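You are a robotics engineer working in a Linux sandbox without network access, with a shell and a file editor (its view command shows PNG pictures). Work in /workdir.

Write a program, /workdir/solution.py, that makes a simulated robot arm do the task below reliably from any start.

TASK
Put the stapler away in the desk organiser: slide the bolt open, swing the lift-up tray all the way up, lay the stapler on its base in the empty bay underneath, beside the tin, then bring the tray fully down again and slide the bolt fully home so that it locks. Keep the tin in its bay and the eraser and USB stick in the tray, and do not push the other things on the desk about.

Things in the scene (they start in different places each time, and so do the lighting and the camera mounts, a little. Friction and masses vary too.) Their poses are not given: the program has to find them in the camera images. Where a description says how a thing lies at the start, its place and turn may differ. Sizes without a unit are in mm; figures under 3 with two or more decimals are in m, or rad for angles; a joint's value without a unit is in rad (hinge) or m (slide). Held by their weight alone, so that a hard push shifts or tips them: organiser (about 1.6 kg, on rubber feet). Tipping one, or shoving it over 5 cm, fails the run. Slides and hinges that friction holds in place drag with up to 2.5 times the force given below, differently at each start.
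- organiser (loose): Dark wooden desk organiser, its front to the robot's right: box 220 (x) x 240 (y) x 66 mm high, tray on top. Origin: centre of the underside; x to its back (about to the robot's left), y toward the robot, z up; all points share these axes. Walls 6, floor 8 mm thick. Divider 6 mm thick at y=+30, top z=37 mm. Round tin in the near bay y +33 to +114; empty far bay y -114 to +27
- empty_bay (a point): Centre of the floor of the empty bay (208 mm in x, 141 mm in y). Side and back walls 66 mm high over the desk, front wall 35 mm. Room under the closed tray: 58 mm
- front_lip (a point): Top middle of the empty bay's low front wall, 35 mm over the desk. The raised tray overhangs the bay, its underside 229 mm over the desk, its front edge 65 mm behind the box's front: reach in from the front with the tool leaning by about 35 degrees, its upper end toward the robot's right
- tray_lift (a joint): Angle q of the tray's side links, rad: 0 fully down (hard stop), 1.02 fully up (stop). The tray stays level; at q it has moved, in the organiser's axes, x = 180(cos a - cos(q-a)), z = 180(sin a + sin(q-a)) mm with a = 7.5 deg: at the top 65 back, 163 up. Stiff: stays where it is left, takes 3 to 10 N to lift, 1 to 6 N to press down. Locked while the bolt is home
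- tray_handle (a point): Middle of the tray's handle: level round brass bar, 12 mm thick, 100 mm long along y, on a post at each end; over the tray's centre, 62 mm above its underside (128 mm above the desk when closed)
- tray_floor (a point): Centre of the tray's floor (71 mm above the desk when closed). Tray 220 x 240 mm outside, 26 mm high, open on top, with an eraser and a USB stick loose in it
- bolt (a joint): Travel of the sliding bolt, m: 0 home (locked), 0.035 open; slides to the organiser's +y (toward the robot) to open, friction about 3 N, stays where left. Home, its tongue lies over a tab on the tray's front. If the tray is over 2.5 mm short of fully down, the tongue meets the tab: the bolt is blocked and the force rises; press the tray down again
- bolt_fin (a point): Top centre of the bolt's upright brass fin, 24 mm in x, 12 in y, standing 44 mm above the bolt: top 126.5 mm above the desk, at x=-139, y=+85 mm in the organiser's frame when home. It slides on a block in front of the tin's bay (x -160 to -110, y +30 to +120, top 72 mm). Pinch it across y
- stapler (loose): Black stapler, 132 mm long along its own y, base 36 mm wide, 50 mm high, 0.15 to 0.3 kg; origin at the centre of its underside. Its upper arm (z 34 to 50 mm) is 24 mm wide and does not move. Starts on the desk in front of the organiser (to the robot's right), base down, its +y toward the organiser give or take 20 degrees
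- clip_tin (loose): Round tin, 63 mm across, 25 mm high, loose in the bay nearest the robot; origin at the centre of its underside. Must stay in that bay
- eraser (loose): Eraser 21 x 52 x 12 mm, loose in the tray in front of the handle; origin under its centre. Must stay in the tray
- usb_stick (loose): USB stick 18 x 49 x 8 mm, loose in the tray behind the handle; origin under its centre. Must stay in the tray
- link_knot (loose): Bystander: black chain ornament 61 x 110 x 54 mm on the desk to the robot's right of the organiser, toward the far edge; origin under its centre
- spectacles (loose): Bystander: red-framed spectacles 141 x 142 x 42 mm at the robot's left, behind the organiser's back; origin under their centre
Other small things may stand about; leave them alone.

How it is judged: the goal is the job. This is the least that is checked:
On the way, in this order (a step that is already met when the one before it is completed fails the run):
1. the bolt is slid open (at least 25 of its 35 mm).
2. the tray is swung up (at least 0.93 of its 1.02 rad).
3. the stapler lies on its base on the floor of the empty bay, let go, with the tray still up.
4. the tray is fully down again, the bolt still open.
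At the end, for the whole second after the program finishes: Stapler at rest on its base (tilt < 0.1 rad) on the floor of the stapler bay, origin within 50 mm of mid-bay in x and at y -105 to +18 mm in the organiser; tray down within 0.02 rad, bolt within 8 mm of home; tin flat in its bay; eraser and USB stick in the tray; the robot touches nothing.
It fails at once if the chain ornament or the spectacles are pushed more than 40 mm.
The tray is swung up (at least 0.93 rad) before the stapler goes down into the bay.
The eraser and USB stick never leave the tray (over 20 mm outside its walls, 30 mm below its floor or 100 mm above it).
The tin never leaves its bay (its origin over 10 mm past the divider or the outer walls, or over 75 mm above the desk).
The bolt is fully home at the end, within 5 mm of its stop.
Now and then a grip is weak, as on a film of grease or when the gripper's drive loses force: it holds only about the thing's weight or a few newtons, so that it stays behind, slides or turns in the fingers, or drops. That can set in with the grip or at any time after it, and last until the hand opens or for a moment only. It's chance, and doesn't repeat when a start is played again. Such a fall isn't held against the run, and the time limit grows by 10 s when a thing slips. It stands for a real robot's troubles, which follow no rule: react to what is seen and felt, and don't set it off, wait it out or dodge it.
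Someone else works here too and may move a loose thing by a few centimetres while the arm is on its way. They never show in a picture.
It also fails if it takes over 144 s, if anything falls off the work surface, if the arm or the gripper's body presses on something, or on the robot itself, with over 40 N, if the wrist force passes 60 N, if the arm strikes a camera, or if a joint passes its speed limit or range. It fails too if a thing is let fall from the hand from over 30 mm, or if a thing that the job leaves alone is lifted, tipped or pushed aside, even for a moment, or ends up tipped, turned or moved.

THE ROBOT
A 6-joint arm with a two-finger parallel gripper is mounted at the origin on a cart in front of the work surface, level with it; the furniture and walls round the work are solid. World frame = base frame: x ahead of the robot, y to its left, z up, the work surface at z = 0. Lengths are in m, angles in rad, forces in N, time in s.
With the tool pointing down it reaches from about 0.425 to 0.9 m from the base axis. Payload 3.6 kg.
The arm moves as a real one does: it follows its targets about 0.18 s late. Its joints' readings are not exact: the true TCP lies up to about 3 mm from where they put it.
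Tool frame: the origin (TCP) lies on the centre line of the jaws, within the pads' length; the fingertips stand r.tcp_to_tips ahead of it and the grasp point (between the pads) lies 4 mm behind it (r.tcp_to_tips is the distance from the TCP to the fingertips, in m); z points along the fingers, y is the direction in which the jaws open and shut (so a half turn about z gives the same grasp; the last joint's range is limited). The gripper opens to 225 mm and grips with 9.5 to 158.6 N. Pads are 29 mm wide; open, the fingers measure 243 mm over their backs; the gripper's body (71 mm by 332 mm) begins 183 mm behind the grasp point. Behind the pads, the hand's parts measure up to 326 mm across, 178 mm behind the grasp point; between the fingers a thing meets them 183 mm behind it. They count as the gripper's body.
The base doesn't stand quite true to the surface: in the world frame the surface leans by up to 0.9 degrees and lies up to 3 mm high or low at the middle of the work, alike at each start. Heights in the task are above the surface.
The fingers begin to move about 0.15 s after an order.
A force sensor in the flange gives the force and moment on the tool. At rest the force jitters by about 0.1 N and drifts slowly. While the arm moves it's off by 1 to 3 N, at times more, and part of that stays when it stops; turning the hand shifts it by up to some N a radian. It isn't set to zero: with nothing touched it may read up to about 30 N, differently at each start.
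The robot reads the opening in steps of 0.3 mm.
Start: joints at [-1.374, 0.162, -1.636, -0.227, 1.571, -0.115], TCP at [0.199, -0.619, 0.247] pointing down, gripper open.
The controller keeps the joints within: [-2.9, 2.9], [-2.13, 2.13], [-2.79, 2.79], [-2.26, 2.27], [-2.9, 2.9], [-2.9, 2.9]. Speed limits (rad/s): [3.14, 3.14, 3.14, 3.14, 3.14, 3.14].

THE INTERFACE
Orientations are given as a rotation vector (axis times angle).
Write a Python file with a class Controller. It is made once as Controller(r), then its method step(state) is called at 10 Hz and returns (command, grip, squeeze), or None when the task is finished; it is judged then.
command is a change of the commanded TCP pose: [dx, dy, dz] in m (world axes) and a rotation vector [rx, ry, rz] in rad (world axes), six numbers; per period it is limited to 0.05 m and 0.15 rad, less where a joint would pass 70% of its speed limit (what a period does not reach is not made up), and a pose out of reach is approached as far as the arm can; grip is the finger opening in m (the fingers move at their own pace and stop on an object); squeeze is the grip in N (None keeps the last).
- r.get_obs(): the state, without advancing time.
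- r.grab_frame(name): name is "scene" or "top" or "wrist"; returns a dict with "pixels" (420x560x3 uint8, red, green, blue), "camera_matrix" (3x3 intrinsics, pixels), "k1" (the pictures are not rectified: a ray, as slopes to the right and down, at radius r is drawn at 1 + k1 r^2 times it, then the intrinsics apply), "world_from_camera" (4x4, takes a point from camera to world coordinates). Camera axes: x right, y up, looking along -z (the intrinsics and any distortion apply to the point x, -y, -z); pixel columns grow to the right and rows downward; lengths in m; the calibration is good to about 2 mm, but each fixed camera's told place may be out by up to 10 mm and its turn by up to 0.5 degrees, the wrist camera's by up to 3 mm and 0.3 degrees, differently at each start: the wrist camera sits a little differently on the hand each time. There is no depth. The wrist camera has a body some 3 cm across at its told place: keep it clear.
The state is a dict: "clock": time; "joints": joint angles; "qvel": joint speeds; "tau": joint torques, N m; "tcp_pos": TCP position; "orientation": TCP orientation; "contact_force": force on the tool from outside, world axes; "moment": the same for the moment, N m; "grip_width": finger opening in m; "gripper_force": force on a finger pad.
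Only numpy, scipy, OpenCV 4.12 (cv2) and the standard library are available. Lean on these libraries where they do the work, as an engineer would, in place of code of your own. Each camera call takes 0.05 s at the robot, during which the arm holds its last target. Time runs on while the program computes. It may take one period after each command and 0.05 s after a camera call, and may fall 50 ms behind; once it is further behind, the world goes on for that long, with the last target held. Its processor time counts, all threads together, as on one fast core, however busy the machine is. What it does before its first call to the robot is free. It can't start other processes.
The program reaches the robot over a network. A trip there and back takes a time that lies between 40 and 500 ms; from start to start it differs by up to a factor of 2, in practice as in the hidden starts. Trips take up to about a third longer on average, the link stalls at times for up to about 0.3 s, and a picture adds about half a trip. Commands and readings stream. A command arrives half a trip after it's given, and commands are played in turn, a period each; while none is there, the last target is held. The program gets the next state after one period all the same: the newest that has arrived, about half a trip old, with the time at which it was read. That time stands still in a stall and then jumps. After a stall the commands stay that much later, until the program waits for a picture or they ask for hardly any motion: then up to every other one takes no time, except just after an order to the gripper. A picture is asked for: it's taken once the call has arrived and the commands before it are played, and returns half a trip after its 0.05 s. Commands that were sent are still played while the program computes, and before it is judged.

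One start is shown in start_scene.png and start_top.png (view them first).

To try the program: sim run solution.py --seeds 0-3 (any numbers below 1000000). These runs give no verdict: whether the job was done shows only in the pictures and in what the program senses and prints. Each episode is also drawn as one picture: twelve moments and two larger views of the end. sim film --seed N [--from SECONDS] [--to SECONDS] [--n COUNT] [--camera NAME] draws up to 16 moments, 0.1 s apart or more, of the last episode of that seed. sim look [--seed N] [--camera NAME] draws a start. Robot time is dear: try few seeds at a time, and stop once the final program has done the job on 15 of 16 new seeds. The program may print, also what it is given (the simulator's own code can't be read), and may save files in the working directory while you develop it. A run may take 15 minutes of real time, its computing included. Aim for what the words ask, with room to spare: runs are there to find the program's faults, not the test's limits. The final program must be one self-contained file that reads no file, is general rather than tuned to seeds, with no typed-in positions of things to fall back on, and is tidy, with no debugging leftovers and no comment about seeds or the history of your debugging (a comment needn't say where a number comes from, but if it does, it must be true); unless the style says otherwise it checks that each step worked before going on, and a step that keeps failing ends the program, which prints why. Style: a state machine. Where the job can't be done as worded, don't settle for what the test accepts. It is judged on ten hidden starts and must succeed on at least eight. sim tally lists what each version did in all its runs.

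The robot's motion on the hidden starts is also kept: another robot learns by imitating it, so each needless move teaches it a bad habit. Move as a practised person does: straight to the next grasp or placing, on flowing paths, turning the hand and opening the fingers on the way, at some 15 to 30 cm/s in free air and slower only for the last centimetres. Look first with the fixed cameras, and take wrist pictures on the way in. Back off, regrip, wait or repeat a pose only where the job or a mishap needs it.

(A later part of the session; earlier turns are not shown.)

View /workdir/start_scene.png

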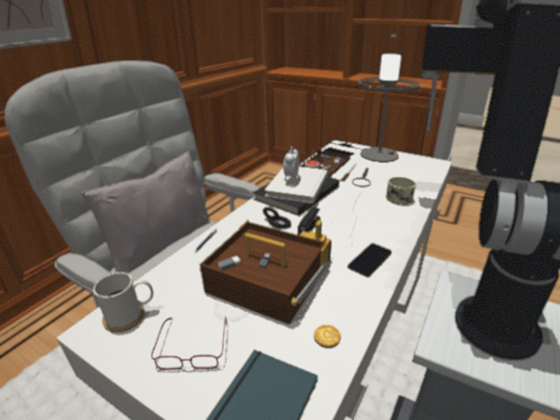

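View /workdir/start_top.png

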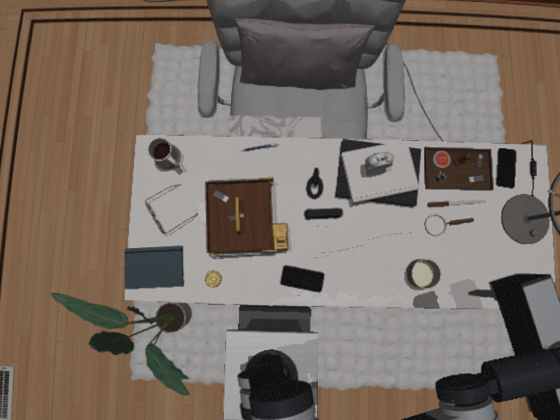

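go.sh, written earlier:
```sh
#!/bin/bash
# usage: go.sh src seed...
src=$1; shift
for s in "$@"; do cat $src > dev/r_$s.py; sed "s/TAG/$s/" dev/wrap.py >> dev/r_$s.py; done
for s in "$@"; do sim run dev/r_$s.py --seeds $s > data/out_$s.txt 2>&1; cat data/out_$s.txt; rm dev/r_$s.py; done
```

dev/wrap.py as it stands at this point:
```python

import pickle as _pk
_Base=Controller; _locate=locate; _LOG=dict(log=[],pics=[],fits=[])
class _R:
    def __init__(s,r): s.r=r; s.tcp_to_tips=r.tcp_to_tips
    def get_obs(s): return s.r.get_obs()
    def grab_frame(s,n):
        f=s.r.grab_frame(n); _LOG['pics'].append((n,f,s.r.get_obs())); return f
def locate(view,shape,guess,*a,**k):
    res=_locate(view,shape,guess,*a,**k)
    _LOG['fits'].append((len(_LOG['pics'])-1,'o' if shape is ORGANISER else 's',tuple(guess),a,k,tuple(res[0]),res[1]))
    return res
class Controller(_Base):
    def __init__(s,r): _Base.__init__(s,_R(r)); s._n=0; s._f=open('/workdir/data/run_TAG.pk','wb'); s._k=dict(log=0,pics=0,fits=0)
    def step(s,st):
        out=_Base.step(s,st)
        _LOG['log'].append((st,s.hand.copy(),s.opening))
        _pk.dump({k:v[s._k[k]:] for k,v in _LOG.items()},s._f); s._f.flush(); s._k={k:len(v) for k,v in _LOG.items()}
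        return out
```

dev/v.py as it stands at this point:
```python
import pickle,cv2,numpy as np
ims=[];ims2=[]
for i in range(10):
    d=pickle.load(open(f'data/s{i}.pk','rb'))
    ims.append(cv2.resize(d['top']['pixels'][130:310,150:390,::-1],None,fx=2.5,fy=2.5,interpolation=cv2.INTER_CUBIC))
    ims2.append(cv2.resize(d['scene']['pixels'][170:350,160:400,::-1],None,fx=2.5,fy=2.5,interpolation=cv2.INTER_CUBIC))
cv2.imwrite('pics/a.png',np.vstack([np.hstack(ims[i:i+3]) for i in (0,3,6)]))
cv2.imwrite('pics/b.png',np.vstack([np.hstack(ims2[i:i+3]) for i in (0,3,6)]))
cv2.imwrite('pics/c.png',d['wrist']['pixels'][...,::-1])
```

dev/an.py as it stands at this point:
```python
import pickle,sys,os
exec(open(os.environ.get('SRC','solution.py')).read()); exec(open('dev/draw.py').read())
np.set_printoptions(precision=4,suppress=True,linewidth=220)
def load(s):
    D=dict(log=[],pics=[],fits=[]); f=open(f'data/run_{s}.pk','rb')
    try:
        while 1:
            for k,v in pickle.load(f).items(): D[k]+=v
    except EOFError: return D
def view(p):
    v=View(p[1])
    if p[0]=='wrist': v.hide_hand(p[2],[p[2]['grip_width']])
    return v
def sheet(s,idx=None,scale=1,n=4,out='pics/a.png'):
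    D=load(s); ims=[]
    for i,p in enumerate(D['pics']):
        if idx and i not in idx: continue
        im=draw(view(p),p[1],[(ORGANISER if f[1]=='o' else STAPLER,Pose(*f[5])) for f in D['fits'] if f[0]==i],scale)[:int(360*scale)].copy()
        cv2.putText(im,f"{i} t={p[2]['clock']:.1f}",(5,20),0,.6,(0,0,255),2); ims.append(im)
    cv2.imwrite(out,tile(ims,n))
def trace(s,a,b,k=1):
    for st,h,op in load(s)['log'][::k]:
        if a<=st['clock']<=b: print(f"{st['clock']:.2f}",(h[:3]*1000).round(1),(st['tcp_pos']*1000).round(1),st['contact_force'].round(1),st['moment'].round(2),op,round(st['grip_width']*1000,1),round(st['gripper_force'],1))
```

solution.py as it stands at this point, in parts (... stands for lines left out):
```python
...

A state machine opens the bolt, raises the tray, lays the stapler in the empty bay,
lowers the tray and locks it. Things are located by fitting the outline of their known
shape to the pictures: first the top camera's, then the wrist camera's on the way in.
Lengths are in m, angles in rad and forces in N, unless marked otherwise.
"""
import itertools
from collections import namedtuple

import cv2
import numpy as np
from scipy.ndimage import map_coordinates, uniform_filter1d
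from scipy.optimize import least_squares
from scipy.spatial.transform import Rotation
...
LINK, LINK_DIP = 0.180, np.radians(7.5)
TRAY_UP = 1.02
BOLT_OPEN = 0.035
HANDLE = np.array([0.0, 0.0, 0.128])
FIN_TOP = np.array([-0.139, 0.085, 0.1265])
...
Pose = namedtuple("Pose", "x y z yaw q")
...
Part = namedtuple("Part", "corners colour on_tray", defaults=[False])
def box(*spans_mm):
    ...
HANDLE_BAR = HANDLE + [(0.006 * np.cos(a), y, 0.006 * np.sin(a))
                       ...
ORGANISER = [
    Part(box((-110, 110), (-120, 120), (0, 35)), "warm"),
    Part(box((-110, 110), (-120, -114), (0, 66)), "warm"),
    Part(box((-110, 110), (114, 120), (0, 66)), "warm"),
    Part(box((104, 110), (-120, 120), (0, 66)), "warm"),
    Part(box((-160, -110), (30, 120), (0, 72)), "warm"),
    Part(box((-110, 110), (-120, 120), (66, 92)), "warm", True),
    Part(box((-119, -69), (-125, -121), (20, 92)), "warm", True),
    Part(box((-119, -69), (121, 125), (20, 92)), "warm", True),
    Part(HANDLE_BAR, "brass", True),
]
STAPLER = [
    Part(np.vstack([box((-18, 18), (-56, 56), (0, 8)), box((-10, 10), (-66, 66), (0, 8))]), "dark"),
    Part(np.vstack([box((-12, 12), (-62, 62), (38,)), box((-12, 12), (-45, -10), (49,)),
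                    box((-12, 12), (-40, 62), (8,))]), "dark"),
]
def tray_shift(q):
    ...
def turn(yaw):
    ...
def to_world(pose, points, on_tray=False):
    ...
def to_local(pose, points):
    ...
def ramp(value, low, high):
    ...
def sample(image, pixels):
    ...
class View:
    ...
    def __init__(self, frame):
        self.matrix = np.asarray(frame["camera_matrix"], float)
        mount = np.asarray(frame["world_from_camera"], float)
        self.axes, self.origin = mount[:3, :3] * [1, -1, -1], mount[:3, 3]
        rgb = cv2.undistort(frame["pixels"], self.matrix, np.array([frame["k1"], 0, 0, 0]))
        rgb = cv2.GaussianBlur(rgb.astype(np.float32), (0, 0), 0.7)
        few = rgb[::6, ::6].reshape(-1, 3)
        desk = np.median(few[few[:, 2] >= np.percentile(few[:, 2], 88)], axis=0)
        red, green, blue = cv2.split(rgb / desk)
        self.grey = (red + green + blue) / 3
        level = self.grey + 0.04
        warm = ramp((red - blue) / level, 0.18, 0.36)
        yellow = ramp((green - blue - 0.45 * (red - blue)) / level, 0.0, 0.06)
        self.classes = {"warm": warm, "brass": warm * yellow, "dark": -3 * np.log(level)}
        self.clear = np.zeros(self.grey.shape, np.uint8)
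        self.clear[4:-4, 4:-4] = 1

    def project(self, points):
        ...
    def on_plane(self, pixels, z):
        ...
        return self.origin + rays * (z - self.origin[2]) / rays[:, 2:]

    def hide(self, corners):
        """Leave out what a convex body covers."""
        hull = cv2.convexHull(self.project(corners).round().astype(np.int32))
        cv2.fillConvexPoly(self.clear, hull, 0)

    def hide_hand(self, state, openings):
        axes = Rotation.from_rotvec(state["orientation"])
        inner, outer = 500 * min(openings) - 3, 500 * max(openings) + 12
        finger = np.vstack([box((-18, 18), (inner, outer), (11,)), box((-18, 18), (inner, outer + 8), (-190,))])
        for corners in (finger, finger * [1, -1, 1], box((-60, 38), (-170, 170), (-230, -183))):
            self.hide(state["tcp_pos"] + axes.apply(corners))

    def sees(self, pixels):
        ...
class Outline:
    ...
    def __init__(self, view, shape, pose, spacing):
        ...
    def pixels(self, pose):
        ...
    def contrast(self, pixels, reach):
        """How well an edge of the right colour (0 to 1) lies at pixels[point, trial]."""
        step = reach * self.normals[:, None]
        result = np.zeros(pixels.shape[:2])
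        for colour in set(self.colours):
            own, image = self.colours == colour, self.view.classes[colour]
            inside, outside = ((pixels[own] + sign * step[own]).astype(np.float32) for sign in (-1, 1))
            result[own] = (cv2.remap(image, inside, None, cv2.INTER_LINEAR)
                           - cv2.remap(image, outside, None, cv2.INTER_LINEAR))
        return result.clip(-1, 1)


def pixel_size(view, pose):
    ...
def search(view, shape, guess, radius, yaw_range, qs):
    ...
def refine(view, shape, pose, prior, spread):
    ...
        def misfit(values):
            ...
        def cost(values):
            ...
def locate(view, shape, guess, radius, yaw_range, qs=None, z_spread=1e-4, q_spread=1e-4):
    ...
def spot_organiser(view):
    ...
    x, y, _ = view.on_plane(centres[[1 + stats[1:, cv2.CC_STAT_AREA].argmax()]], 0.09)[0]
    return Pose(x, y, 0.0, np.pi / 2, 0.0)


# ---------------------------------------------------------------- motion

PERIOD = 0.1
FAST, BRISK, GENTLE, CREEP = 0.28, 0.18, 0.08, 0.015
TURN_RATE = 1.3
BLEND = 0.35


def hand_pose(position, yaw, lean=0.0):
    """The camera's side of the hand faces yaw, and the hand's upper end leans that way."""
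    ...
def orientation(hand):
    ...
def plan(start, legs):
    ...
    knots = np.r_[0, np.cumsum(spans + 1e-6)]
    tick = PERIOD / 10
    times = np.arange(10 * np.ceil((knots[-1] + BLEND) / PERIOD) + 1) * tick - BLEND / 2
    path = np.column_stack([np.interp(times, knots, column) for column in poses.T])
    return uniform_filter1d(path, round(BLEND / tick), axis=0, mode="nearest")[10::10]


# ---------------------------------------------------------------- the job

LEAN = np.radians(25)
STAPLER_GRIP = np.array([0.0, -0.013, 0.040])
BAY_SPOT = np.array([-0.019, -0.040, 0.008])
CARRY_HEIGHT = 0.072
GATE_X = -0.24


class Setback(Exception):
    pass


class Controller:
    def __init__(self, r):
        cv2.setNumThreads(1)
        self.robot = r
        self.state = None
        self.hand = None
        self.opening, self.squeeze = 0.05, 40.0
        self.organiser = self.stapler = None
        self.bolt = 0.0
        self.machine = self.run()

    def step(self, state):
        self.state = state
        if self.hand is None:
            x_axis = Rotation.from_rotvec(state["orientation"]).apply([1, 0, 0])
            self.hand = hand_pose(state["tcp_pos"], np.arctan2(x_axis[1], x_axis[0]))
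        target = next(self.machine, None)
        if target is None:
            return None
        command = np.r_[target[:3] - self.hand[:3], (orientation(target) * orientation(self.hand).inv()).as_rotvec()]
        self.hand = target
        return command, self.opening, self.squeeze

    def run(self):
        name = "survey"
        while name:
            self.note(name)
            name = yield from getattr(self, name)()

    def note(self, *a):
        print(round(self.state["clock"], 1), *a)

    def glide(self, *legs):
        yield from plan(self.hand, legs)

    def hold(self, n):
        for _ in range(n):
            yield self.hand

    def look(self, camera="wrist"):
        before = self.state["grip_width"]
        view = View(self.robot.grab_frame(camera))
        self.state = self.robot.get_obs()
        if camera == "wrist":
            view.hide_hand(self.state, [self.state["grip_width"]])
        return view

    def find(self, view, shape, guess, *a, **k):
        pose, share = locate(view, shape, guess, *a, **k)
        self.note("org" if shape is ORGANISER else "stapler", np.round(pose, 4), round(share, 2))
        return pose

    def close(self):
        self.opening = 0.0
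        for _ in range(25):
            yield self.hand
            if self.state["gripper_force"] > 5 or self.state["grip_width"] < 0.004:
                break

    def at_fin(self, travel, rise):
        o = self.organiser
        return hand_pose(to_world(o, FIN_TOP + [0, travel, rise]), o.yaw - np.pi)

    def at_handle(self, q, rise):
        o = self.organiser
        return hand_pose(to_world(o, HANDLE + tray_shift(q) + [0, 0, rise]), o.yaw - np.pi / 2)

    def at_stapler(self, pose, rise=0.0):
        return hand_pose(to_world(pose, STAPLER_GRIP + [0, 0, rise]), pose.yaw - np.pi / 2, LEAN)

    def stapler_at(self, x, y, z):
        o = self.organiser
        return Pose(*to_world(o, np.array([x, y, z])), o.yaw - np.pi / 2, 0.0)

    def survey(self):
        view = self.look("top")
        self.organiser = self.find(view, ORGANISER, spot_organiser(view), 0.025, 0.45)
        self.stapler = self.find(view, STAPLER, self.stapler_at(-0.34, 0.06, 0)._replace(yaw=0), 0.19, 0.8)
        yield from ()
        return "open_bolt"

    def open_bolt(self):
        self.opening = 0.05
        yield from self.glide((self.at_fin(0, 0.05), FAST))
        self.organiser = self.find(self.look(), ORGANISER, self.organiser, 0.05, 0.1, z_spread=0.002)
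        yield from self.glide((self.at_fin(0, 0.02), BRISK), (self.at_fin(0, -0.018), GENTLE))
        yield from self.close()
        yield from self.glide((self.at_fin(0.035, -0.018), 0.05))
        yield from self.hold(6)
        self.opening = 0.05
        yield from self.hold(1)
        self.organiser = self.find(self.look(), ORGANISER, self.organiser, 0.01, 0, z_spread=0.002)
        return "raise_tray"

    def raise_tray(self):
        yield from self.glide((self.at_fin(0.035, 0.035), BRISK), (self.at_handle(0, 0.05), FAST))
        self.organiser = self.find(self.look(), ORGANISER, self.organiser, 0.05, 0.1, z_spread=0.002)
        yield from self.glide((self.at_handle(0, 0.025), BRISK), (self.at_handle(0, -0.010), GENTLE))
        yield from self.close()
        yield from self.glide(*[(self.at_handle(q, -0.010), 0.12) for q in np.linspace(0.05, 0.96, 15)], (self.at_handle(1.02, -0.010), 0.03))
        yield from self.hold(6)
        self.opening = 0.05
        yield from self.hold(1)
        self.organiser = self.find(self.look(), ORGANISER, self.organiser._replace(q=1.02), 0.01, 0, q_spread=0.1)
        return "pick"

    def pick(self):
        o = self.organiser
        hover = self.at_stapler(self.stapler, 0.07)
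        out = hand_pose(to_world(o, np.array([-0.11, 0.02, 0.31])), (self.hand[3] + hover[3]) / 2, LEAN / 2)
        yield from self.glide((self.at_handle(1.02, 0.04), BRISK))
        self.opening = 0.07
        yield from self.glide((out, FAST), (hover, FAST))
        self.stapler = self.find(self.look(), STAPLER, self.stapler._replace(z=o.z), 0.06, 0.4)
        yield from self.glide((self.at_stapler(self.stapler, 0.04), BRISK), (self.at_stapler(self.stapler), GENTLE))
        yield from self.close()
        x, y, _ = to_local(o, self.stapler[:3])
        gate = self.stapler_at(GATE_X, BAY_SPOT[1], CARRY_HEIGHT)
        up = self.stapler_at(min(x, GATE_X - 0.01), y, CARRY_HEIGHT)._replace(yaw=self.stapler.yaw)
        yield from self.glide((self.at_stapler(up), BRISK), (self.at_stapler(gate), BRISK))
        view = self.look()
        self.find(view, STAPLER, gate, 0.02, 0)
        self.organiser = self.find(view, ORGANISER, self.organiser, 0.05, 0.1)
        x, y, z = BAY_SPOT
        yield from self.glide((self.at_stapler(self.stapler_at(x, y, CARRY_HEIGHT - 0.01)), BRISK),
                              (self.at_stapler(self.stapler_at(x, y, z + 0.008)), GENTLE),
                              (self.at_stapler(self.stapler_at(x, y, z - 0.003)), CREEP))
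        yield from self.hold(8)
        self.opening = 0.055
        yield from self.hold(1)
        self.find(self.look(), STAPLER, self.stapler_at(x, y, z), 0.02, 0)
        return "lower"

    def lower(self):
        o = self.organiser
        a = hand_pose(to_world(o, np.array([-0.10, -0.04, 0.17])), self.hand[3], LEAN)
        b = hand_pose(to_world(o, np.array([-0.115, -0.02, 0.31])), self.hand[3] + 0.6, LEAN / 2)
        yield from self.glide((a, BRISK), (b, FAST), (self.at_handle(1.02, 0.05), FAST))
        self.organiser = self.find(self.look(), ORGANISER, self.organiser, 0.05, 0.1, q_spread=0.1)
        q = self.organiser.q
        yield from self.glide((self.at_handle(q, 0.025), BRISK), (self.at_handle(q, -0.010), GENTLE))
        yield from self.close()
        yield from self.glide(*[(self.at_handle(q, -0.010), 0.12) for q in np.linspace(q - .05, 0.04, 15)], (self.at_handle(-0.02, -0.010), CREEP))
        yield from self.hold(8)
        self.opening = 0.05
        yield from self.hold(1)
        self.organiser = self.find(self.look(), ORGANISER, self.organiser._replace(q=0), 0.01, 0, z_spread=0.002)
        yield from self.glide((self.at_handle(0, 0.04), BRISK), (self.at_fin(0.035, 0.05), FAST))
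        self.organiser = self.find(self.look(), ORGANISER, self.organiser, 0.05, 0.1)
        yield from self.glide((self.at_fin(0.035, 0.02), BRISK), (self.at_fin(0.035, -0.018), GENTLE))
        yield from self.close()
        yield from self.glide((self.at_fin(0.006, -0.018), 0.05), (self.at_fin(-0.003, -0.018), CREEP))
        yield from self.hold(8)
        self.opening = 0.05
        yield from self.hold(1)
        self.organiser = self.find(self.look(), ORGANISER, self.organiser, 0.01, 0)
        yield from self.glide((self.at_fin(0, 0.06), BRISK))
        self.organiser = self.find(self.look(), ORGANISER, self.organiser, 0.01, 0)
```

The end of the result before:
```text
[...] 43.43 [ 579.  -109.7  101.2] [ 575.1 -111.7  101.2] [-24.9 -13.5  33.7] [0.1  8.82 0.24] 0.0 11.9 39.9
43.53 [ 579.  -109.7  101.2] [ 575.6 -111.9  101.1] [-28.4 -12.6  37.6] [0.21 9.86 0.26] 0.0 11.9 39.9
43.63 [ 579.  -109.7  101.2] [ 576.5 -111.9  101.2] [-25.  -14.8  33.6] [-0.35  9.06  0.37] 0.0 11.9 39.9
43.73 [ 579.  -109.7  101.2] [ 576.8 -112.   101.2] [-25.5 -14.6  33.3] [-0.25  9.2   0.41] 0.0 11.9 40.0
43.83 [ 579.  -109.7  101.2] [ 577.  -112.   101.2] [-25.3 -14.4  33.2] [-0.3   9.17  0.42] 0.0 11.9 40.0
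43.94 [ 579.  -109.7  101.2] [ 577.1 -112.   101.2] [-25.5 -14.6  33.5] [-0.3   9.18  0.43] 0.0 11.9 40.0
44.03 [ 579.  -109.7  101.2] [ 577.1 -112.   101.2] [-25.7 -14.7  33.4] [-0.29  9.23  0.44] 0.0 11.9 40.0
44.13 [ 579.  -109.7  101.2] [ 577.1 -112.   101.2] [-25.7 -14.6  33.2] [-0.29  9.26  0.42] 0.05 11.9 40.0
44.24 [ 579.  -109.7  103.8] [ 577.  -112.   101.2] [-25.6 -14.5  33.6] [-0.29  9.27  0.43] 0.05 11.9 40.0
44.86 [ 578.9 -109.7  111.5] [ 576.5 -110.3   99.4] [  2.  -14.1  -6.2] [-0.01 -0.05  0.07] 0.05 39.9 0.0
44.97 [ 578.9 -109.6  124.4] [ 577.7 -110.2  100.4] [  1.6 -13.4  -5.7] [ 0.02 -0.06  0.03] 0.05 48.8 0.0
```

```bash
cd /workdir; python3 - <<'E'
s=open('dev/p1.py').read()
s=s.replace('''        self.classes = {"warm": warm, "brass": warm * yellow, "dark": -3 * np.log(level)}''','''        self.classes = {"warm": warm, "brass": warm * yellow, "dark": -3 * np.log(level) * (1 - warm)}''')
s=s.replace('''    def hide_hand(self, state, openings):''','''    def hide_hand(self, state, opening):''')
s=s.replace('''inner, outer = 500 * min(openings) - 3, 500 * max(openings) + 12''','''inner, outer = 500 * opening - 3, 500 * opening + 13''')
s=s.replace("from collections import namedtuple","from collections import Counter, deque, namedtuple\nfrom enum import Enum, auto")
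open('dev/p1.py','w').write(s)
a=open('dev/p2.py').read()
a=a[:a.index('# ---------------------------------------------------------------- the job')]
a=a.replace("FAST, BRISK, GENTLE, CREEP = 0.28, 0.18, 0.08, 0.015","FAST, BRISK, GENTLE, SLOW, CREEP = 0.28, 0.18, 0.09, 0.035, 0.005")
a+='''# ---------------------------------------------------------------- the job

# The least lean that keeps the hand's body well clear of the raised tray; it also keeps
# that wide body high over the things on the desk while the stapler is picked up.
LEAN = np.radians(28)
STAPLER_GRIP = np.array([0.0, -0.004, 0.040])   # TCP in the stapler's frame
BAY_SPOT = np.array([-0.020, -0.040, 0.008])    # where the stapler goes in the organiser
GATE = np.array([-0.245, -0.030, 0.072])        # where it lines up, above the chain ornament's height
FIN_DEPTH, HANDLE_DEPTH = 0.017, 0.010          # TCP below the fin's top and the bar's middle

Grip = namedtuple("Grip", "opening width squeeze")
FIN_GRIP = Grip(0.042, 0.012, 12.0)
LIFT_GRIP = Grip(0.042, 0.011, 40.0)
PRESS_GRIP = Grip(0.042, 0.011, 20.0)
ARM_GRIP = Grip(0.066, 0.024, 30.0)

MAX_TRIES = 5


class State(Enum):
    SURVEY = auto()
    OPEN_BOLT = auto()
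    RAISE_TRAY = auto()
    PICK_STAPLER = auto()
    CARRY_STAPLER = auto()
    SET_BACK = auto()
    LAY_STAPLER = auto()
    LOWER_TRAY = auto()
    CLOSE_BOLT = auto()
    WITHDRAW = auto()
    DONE = auto()


class Setback(Exception):
    """A step did not work; the machine goes on in the given state, or repeats the present one."""

    def __init__(self, reason, then=None):
        super().__init__(reason)
        self.then = then


class Controller:
    def __init__(self, r):
        cv2.setNumThreads(1)
        self.robot = r
        self.obs = None
        self.hand = None                    # the commanded pose
        self.opening, self.squeeze = FIN_GRIP.opening, FIN_GRIP.squeeze
        self.free_force = np.zeros(3)       # the sensor's reading with nothing touched
        self.way_out = []                   # legs that take the hand clear of what it last touched
        self.organiser = self.stapler = None
        self.bolt = 0.0
        self.machine = self.run()

    def step(self, state):
        self.obs = state
        if self.hand is None:
            x_axis = Rotation.from_rotvec(state["orientation"]).apply([1, 0, 0])
            self.hand = hand_pose(state["tcp_pos"], np.arctan2(x_axis[1], x_axis[0]))
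        target = next(self.machine, None)
        if target is None:
            return None
        rotation = orientation(target) * orientation(self.hand).inv()
        command = np.r_[target[:3] - self.hand[:3], rotation.as_rotvec()]
        self.hand = target
        return command, self.opening, self.squeeze

    def run(self):
        """The state machine. Each state yields a hand pose a period and returns the next state."""
        handlers = {
            State.SURVEY: self.survey,
            State.OPEN_BOLT: self.open_bolt,
            State.RAISE_TRAY: self.raise_tray,
            State.PICK_STAPLER: self.pick_stapler,
            State.CARRY_STAPLER: self.carry_stapler,
            State.SET_BACK: self.set_back,
            State.LAY_STAPLER: self.lay_stapler,
            State.LOWER_TRAY: self.lower_tray,
            State.CLOSE_BOLT: self.close_bolt,
            State.WITHDRAW: self.withdraw,
        }
        state, failures = State.SURVEY, Counter()
        while state is not State.DONE:
            try:
                state = yield from handlers[state]()
            except Setback as setback:
                failures[state] += 1
                print(f"{self.obs['clock']:.1f} s, {state.name}: {setback}")
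                if failures[state] >= MAX_TRIES:
                    print(f"Giving up: {state.name} failed {MAX_TRIES} times.")
                    return
                state = setback.then or state
        print("The stapler is put away and the organiser is locked.")

    # ------------------------------------------------------------ hand poses

    def at_fin(self, travel, rise=-FIN_DEPTH):
        return hand_pose(to_world(self.organiser, FIN_TOP + [0, travel, rise]), self.organiser.yaw - np.pi)

    def at_handle(self, q, rise=-HANDLE_DEPTH):
        return hand_pose(to_world(self.organiser, HANDLE + tray_shift(q) + [0, 0, rise]),
                         self.organiser.yaw - np.pi / 2)

    def at_stapler(self, pose, rise=0.0):
        return hand_pose(to_world(pose, STAPLER_GRIP + [0, 0, rise]), pose.yaw - np.pi / 2, LEAN)

    def before_tray(self):
        """In front of the raised tray's top, half turned between the handle's and the bay's pose."""
        return hand_pose(to_world(self.organiser, np.array([-0.115, -0.01, 0.315])),
                         self.organiser.yaw - 0.75 * np.pi, LEAN / 2)

    def lined_up(self, point):
        """The stapler's pose at a point of the organiser, lengthwise to the bay."""
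        return Pose(*to_world(self.organiser, np.array(point)), self.organiser.yaw - np.pi / 2, 0.0)

    def above(self, rise):
        return self.hand + [0, 0, rise, 0, 0]

    # ------------------------------------------------------------ sensing

    def look(self):
        opening = self.obs["grip_width"]
        view = View(self.robot.grab_frame("wrist"))
        self.obs = self.robot.get_obs()
        view.hide_hand(self.obs, opening)
        return view

    def find_organiser(self, view, radius=0.05, **options):
        pose, share = locate(view, ORGANISER, self.organiser, radius, 2 * radius, **options)
        if share < 0.45:
            raise Setback("the organiser is not where it should be in the wrist picture")
        self.organiser = pose

    def load(self):
        return self.obs["contact_force"] - self.free_force

    def check_free(self):
        if np.linalg.norm(self.load()) > 14:
            self.way_out = [(np.r_[self.obs["tcp_pos"] + [0, 0, 0.03], self.hand[3:]], BRISK)]
            raise Setback("the hand met something on its way")

    def lost(self, grip):
        return self.obs["grip_width"] < 0.6 * grip.width

    def weak(self, grip):
        return self.obs["gripper_force"] < 0.5 * grip.squeeze

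    # ------------------------------------------------------------ moves

    def glide(self, *legs, until=None):
        """Follow the legs; stop and return True as soon as until() holds."""
        for pose in plan(self.hand, legs):
            yield pose
            if until and until():
                return True
        return False

    def settle(self, until=None):
        """Hold the target until the readings show that the arm has caught up and stands."""
        for _ in range(15):
            before = self.obs
            yield self.hand
            if until and until():
                return True
            elapsed = self.obs["clock"] - before["clock"]
            moved = np.linalg.norm(self.obs["tcp_pos"] - before["tcp_pos"])
            if moved < 0.006 * elapsed and np.linalg.norm(self.obs["tcp_pos"] - self.hand[:3]) < 0.008:
                break
        return False

    def approach(self, grip, *legs):
        """Leave the last place, open the fingers on the way, and take a picture at the legs' end."""
        self.opening, self.squeeze = grip.opening, grip.squeeze
        way_out, self.way_out = self.way_out, []
        yield from self.glide(*way_out, *legs)
        view = self.look()
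        self.free_force = self.obs["contact_force"]
        return view

    def take(self, grip, pose, clear):
        """Come down from the height clear above the pose and close the fingers there."""
        yield from self.glide((pose + [0, 0, clear, 0, 0], BRISK), (pose, GENTLE), until=self.check_free)
        self.way_out = [(self.above(clear + 0.012), BRISK)]
        self.opening = 0.0
        for _ in range(25):
            width = self.obs["grip_width"]
            yield self.hand
            shut = width < grip.width + 0.006 or self.obs["grip_width"] > width - 0.001
            if self.lost(grip) or (shut and self.obs["gripper_force"] > 0.7 * grip.squeeze):
                break
        if self.lost(grip) or self.obs["grip_width"] > grip.width + 0.007:
            width = self.obs["grip_width"]
            yield from self.let_go(grip, clear)
            raise Setback(f"the fingers closed to {1000 * width:.0f} mm, not {1000 * grip.width:.0f}")

    def let_go(self, grip, clear):
        """Open the fingers; return the picture taken while they begin to move."""
        self.opening = grip.opening
        yield self.hand
        self.way_out = [(self.above(clear + 0.012), BRISK)]
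        return self.look()

    def push_to_stop(self, legs, along, beyond, rise, until=None):
        """Follow the legs, then creep on until the force rises over the drag. True if it did."""
        goal = legs[-1][0]
        drag, felt = deque([0.0], maxlen=4), False

        def stopped():
            nonlocal felt
            resistance = -self.load() @ along
            if (goal[:3] - self.obs["tcp_pos"]) @ along > 0.008:
                drag.append(resistance)
                felt = resistance > 22
            else:
                felt = resistance > min(drag) + rise
            return felt or bool(until and until())

        further = goal + np.r_[beyond * along, 0, 0]
        if not (yield from self.glide(*legs, (further, CREEP), until=stopped)):
            yield from self.settle(until=stopped)
        if felt:
            ahead = (self.hand[:3] - self.obs["tcp_pos"]) @ along
            yield self.hand - np.r_[np.clip(ahead - 0.002, 0, 0.03) * along, 0, 0]
        return felt

    def swing(self, start, end):
        """Legs along the handle's arc."""
        count = 1 + int(abs(end - start) / 0.06)
        return [(self.at_handle(q), 0.15) for q in np.linspace(start, end, count + 1)[1:]]

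    def slide_bolt(self, goal):
        """Pinch the fin, slide it to a stop, and measure where it was left."""
        view = yield from self.approach(FIN_GRIP, (self.at_fin(self.bolt, 0.05), FAST))
        self.find_organiser(view, z_spread=0.002 if self.organiser.z == 0 else 1e-4)
        yield from self.take(FIN_GRIP, self.at_fin(self.bolt), 0.037)
        way = 1.0 if goal else -1.0
        along = turn(self.organiser.yaw) @ [0, way, 0]
        yield from self.push_to_stop([(self.at_fin(goal), SLOW)], along, 0.004, 4.0)
        play = (self.obs["grip_width"] - FIN_GRIP.width) / 2
        view = yield from self.let_go(FIN_GRIP, 0.037)
        self.find_organiser(view, 0.03)
        travel = to_local(self.organiser, self.obs["tcp_pos"])[1] - FIN_TOP[1] - way * max(play, 0)
        print("bolt", travel)
        self.bolt = float(np.clip(travel, 0, BOLT_OPEN))

    def take_handle(self, grip, **options):
        view = yield from self.approach(grip, (self.at_handle(self.organiser.q, 0.05), FAST))
        self.find_organiser(view, **options)
        yield from self.take(grip, self.at_handle(self.organiser.q), 0.033)

    def leave_handle(self, grip):
        """Let go of the handle and see at what angle the tray stands."""
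        yield from self.settle()
        view = yield from self.let_go(grip, 0.033)
        height = to_local(self.organiser, self.obs["tcp_pos"])[2] + HANDLE_DEPTH - HANDLE[2]
        angles = np.arange(0, TRAY_UP + 0.01, 0.03)
        offsets = np.abs([tray_shift(q)[2] - height for q in angles])
        self.find_organiser(view, 0.016, qs=angles[offsets < (0.012 if self.held_on else 0.07)], q_spread=0.1)
        self.organiser = self.organiser._replace(q=float(np.clip(self.organiser.q, 0, TRAY_UP)))
        self.way_out = [(self.above(0.045 + max(0, tray_shift(self.organiser.q)[2] - height)), BRISK)]

    # ------------------------------------------------------------ states

    def survey(self):
        yield self.hand
        view = View(self.robot.grab_frame("top"))
        guess = spot_organiser(view)
        if guess is None:
            raise Setback("no organiser in the top picture")
        self.organiser, share = locate(view, ORGANISER, guess, 0.025, 0.45)
        if share < 0.7:
            raise Setback("no organiser in the top picture")
        self.organiser = self.organiser._replace(z=0.0, q=0.0)
        self.stapler, share = locate(view, STAPLER, self.lined_up([-0.34, 0.06, 0]), 0.2, 0.9)
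        if share < 0.7:
            raise Setback("no stapler in the top picture")
        return State.OPEN_BOLT

    def open_bolt(self):
        yield from self.slide_bolt(BOLT_OPEN)
        if self.bolt < BOLT_OPEN - 0.006:
            raise Setback(f"the bolt is only {1000 * self.bolt:.0f} mm open")
        return State.RAISE_TRAY

    def raise_tray(self):
        closed = self.organiser.q < 0.01
        yield from self.take_handle(LIFT_GRIP, **({"z_spread": 0.003} if closed else {"q_spread": 0.1}))
        top = self.at_handle(TRAY_UP)

        def slipping():
            return self.lost(LIFT_GRIP) or self.weak(LIFT_GRIP)

        # The arm gives a little under the pull, so the path ends higher than the handle will.
        slipped = yield from self.glide(*self.swing(self.organiser.q, TRAY_UP - 0.06),
                                        (top + [0, 0, 0.003, 0, 0], SLOW), until=slipping)
        if not slipped:
            slipped = yield from self.settle(until=slipping)
            short = top[2] - self.obs["tcp_pos"][2]
            print("short", short, self.load())
            if not slipped and short > 0.0015:
                yield from self.glide((self.above(min(short, 0.006)), SLOW))
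        self.held_on = False
        yield from self.leave_handle(LIFT_GRIP)
        if self.organiser.q < TRAY_UP - 0.05:
            raise Setback(f"the tray stopped at {self.organiser.q:.2f} rad")
        self.way_out.append((self.before_tray(), FAST))
        return State.PICK_STAPLER

    def pick_stapler(self):
        view = yield from self.approach(ARM_GRIP, (self.at_stapler(self.stapler, 0.075), FAST))
        pose, share = locate(view, STAPLER, self.stapler._replace(z=self.organiser.z), 0.07, 0.55)
        if share < 0.6:
            raise Setback("the stapler is not in the wrist picture")
        self.stapler = pose
        yield from self.take(ARM_GRIP, self.at_stapler(pose), 0.04)
        return State.CARRY_STAPLER

    def stapler_lost(self):
        """Note where the stapler left the fingers, and go back for it."""
        point = self.obs["tcp_pos"] - turn(self.hand[3] + np.pi / 2) @ STAPLER_GRIP
        self.stapler = Pose(*point[:2], self.organiser.z, self.hand[3] + np.pi / 2, 0.0)
        self.way_out = []
        return Setback("the stapler slipped from the fingers", State.PICK_STAPLER)

    def check_stapler_held(self):
        if self.lost(ARM_GRIP):
            raise self.stapler_lost()

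    def carry_stapler(self):
        def slipping():
            self.check_stapler_held()
            return self.weak(ARM_GRIP)

        # Up, and far enough from the organiser to pass its bolt; then across to the bay's front.
        x, y, _ = to_local(self.organiser, self.stapler[:3])
        up = self.lined_up([min(x, GATE[0]) if y > 0 else x, y, GATE[2]])._replace(yaw=self.stapler.yaw)
        gate = self.lined_up(GATE)
        if (yield from self.glide((self.at_stapler(up), BRISK), (self.at_stapler(gate), 0.22), until=slipping)):
            raise Setback("the grip on the stapler has gone weak", State.SET_BACK)
        view = self.look()
        if slipping():
            raise Setback("the grip on the stapler has gone weak", State.SET_BACK)
        self.free_force = self.obs["contact_force"]
        locate(view, STAPLER, gate, 0.02, 0)
        locate(view, ORGANISER, self.organiser, 0.05, 0.1)
        return State.LAY_STAPLER

    def set_back(self):
        """Put the stapler down where it came from, to take it afresh."""
        self.squeeze = 12.0
        place = self.at_stapler(self.stapler)
        height = max(self.hand[2] - place[2], 0.024)
        yield from self.glide((place + [0, 0, height, 0, 0], BRISK), (place + [0, 0, 0.024, 0, 0], GENTLE),
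                              until=self.check_stapler_held)
        yield from self.settle(until=self.check_stapler_held)
        yield from self.glide((place + [0, 0, 0.002, 0, 0], SLOW), until=self.check_stapler_held)
        yield from self.let_go(ARM_GRIP, 0.04)
        return State.PICK_STAPLER

    def lay_stapler(self):
        place = self.lined_up(BAY_SPOT)
        legs = [(self.at_stapler(place, 0.056), BRISK), (self.at_stapler(place, 0.01), GENTLE),
                (self.at_stapler(place, 0.003), SLOW)]
        felt = yield from self.push_to_stop(legs, np.array([0, 0, -1.0]), 0.011, 4.0, until=self.check_stapler_held)
        print("floor", felt, self.obs["tcp_pos"][2] - self.at_stapler(place)[2])
        view = yield from self.let_go(ARM_GRIP, 0.04)
        locate(view, STAPLER, place, 0.02, 0)
        self.way_out = [(self.at_stapler(self.lined_up([-0.095, BAY_SPOT[1], 0.13])), BRISK),
                        (self.before_tray(), FAST)]
        return State.LOWER_TRAY

    def lower_tray(self):
        yield from self.take_handle(PRESS_GRIP, q_spread=0.1)

        def slipping():
            return self.lost(PRESS_GRIP) or self.weak(PRESS_GRIP)

        legs = self.swing(self.organiser.q, min(self.organiser.q, 0.06)) + [(self.at_handle(0.005), SLOW)]
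        felt = yield from self.push_to_stop(legs, np.array([0, 0, -1.0]), 0.008, 6.0, until=slipping)
        print("down", felt, self.obs["tcp_pos"][2] - self.at_handle(0)[2])
        self.held_on = False
        yield from self.leave_handle(PRESS_GRIP)
        if self.organiser.q > 0.03:
            raise Setback(f"the tray stopped at {self.organiser.q:.2f} rad")
        self.organiser = self.organiser._replace(q=0.0)
        return State.CLOSE_BOLT

    def close_bolt(self):
        yield from self.slide_bolt(0.0)
        if self.bolt > 0.004:
            raise Setback(f"the bolt stopped {1000 * self.bolt:.0f} mm from home")
        return State.WITHDRAW

    def withdraw(self):
        yield from self.glide((self.above(0.08), BRISK))
        yield from self.settle()
        return State.DONE
'''
open('dev/p2.py','w').write(a)
E
sed -i "s/v.hide_hand(p\[2\],\[p\[2\]\['grip_width'\]\])/v.hide_hand(p[2],p[3] if len(p)>3 else p[2]['grip_width'])/" dev/an.py
python3 - <<'E'
s=open('/workdir/dev/wrap.py').read()
s=s.replace("f=s.r.grab_frame(n); _LOG['pics'].append((n,f,s.r.get_obs()))","w=s.r.get_obs()['grip_width']; f=s.r.grab_frame(n); _LOG['pics'].append((n,f,s.r.get_obs(),w))")
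s=s.replace("    return res\n","    print('   fit',len(_LOG['pics'])-1,'%.1f'%_LOG['pics'][-1][2]['clock'],'org' if shape is ORGANISER else 'stp',(np.array(res[0])*1000).round(1).tolist(),round(res[1],2))\n    return res\n")
open('/workdir/dev/wrap.py','w').write(s)
E
cat dev/p1.py dev/p2.py > solution.py; dev/go.sh solution.py 2 3; python3 -c "
exec(open('dev/an.py').read()); sheet(2); sheet(3,out='pics/b.png')"
```

View /workdir/pics/a.png

View /workdir/pics/b.png

```text
seed 2: ran (50.53 s, 0.62 s of it while the program computed)
  peaks (forces smoothed over 0.04 s; joint_speed as a share of its limit): {'wrist_N': 26.47, 'joint_speed': 0.37}; upsets: ['stapler was moved 19 mm at 20.5 s']
  printed:
       fit 0 0.6 org [583.2, 135.3, -0.0, 1413.1, -0.0] 0.99
       fit 0 0.6 stp [517.5, -265.0, 0.0, -169.1, 0.0] 1.0
       fit 1 4.5 org [572.3, 137.4, -6.6, 1419.3, -0.0] 0.95
       fit 2 9.7 org [570.8, 137.0, -6.6, 1420.1, -0.0] 0.84
    bolt 0.03600351868425547
       fit 3 12.4 org [570.6, 129.8, -7.1, 1414.2, 0.0] 0.92
    short -0.0031840195980802344 [  0.8868075   -0.24830519 -10.5820083 ]
       fit 4 17.9 org [569.7, 127.4, -7.0, 1405.4, 1031.2] 0.83
       fit 5 21.2 stp [524.1, -270.7, -7.0, -147.6, 0.0] 0.91
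       fit 6 25.7 stp [556.0, -124.5, 65.0, -159.7, 0.0] 0.96
       fit 6 25.7 org [569.7, 142.7, -7.0, 1420.0, 1020.0] 0.79
    floor True 0.002735945150424239
       fit 7 29.9 stp [608.1, 106.3, 1.0, -170.6, 0.0] 0.98
       fit 8 33.2 org [570.0, 131.0, -7.0, 1413.7, 1017.9] 0.89
    down True -0.0011104362057309525
       fit 9 39.2 org [570.9, 131.8, -7.0, 1410.8, -8.8] 0.89
       fit 10 41.9 org [570.9, 138.5, -7.0, 1412.8, -0.0] 0.84
       fit 11 47.1 org [569.7, 138.5, -7.0, 1410.9, 0.0] 0.89
    bolt -0.0020888671157198307
    The stapler is put away and the organiser is locked.
seed 2 drawn, picture: /workdir/pics/film_13_2.png
1 run
seed 3: ran (46.73 s, 0.89 s of it while the program computed)
  peaks (forces smoothed over 0.04 s; joint_speed as a share of its limit): {'wrist_N': 26.63, 'joint_speed': 0.34}; upsets: ['stapler was moved 25 mm at 2.7 s']
  printed:
       fit 0 0.5 org [573.3, 84.3, -0.0, 1607.3, -0.0] 0.99
       fit 0 0.5 stp [516.8, -177.6, 0.0, -187.2, 0.0] 1.0
       fit 1 4.1 org [570.7, 95.1, -4.7, 1608.7, -0.0] 0.95
       fit 2 9.0 org [570.3, 95.1, -4.7, 1611.5, 0.0] 0.81
    bolt 0.03835808894976729
       fit 3 11.5 org [572.6, 91.0, -5.6, 1607.2, 0.0] 0.87
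    short -0.003157326910941727 [-0.73402502  0.14774316 -8.99812569]
       fit 4 16.7 org [571.9, 87.2, -5.6, 1604.4, 1046.0] 0.73
       fit 5 19.5 stp [501.7, -144.8, -5.6, -161.1, 0.0] 0.97
       fit 6 23.5 stp [601.5, -154.6, 66.4, 3.7, 0.0] 0.81
       fit 6 23.5 org [565.5, 100.8, -5.6, 1625.8, 1020.0] 0.75
    floor True 0.002410742100462583
       fit 7 27.3 stp [614.4, 72.8, 2.4, 23.6, 0.0] 0.96
       fit 8 30.4 org [570.9, 94.7, -5.5, 1604.3, 1011.6] 0.92
    down True -0.0021878727870242587
       fit 9 36.0 org [571.9, 94.3, -5.6, 1603.5, -9.2] 0.87
       fit 10 38.5 org [569.7, 98.2, -5.5, 1604.9, 0.0] 0.84
       fit 11 43.5 org [569.8, 97.9, -5.5, 1606.0, 0.0] 0.85
    bolt -3.2851464321373425e-05
    The stapler is put away and the organiser is locked.
seed 3 drawn, picture: /workdir/pics/film_14_3.png
1 run
```

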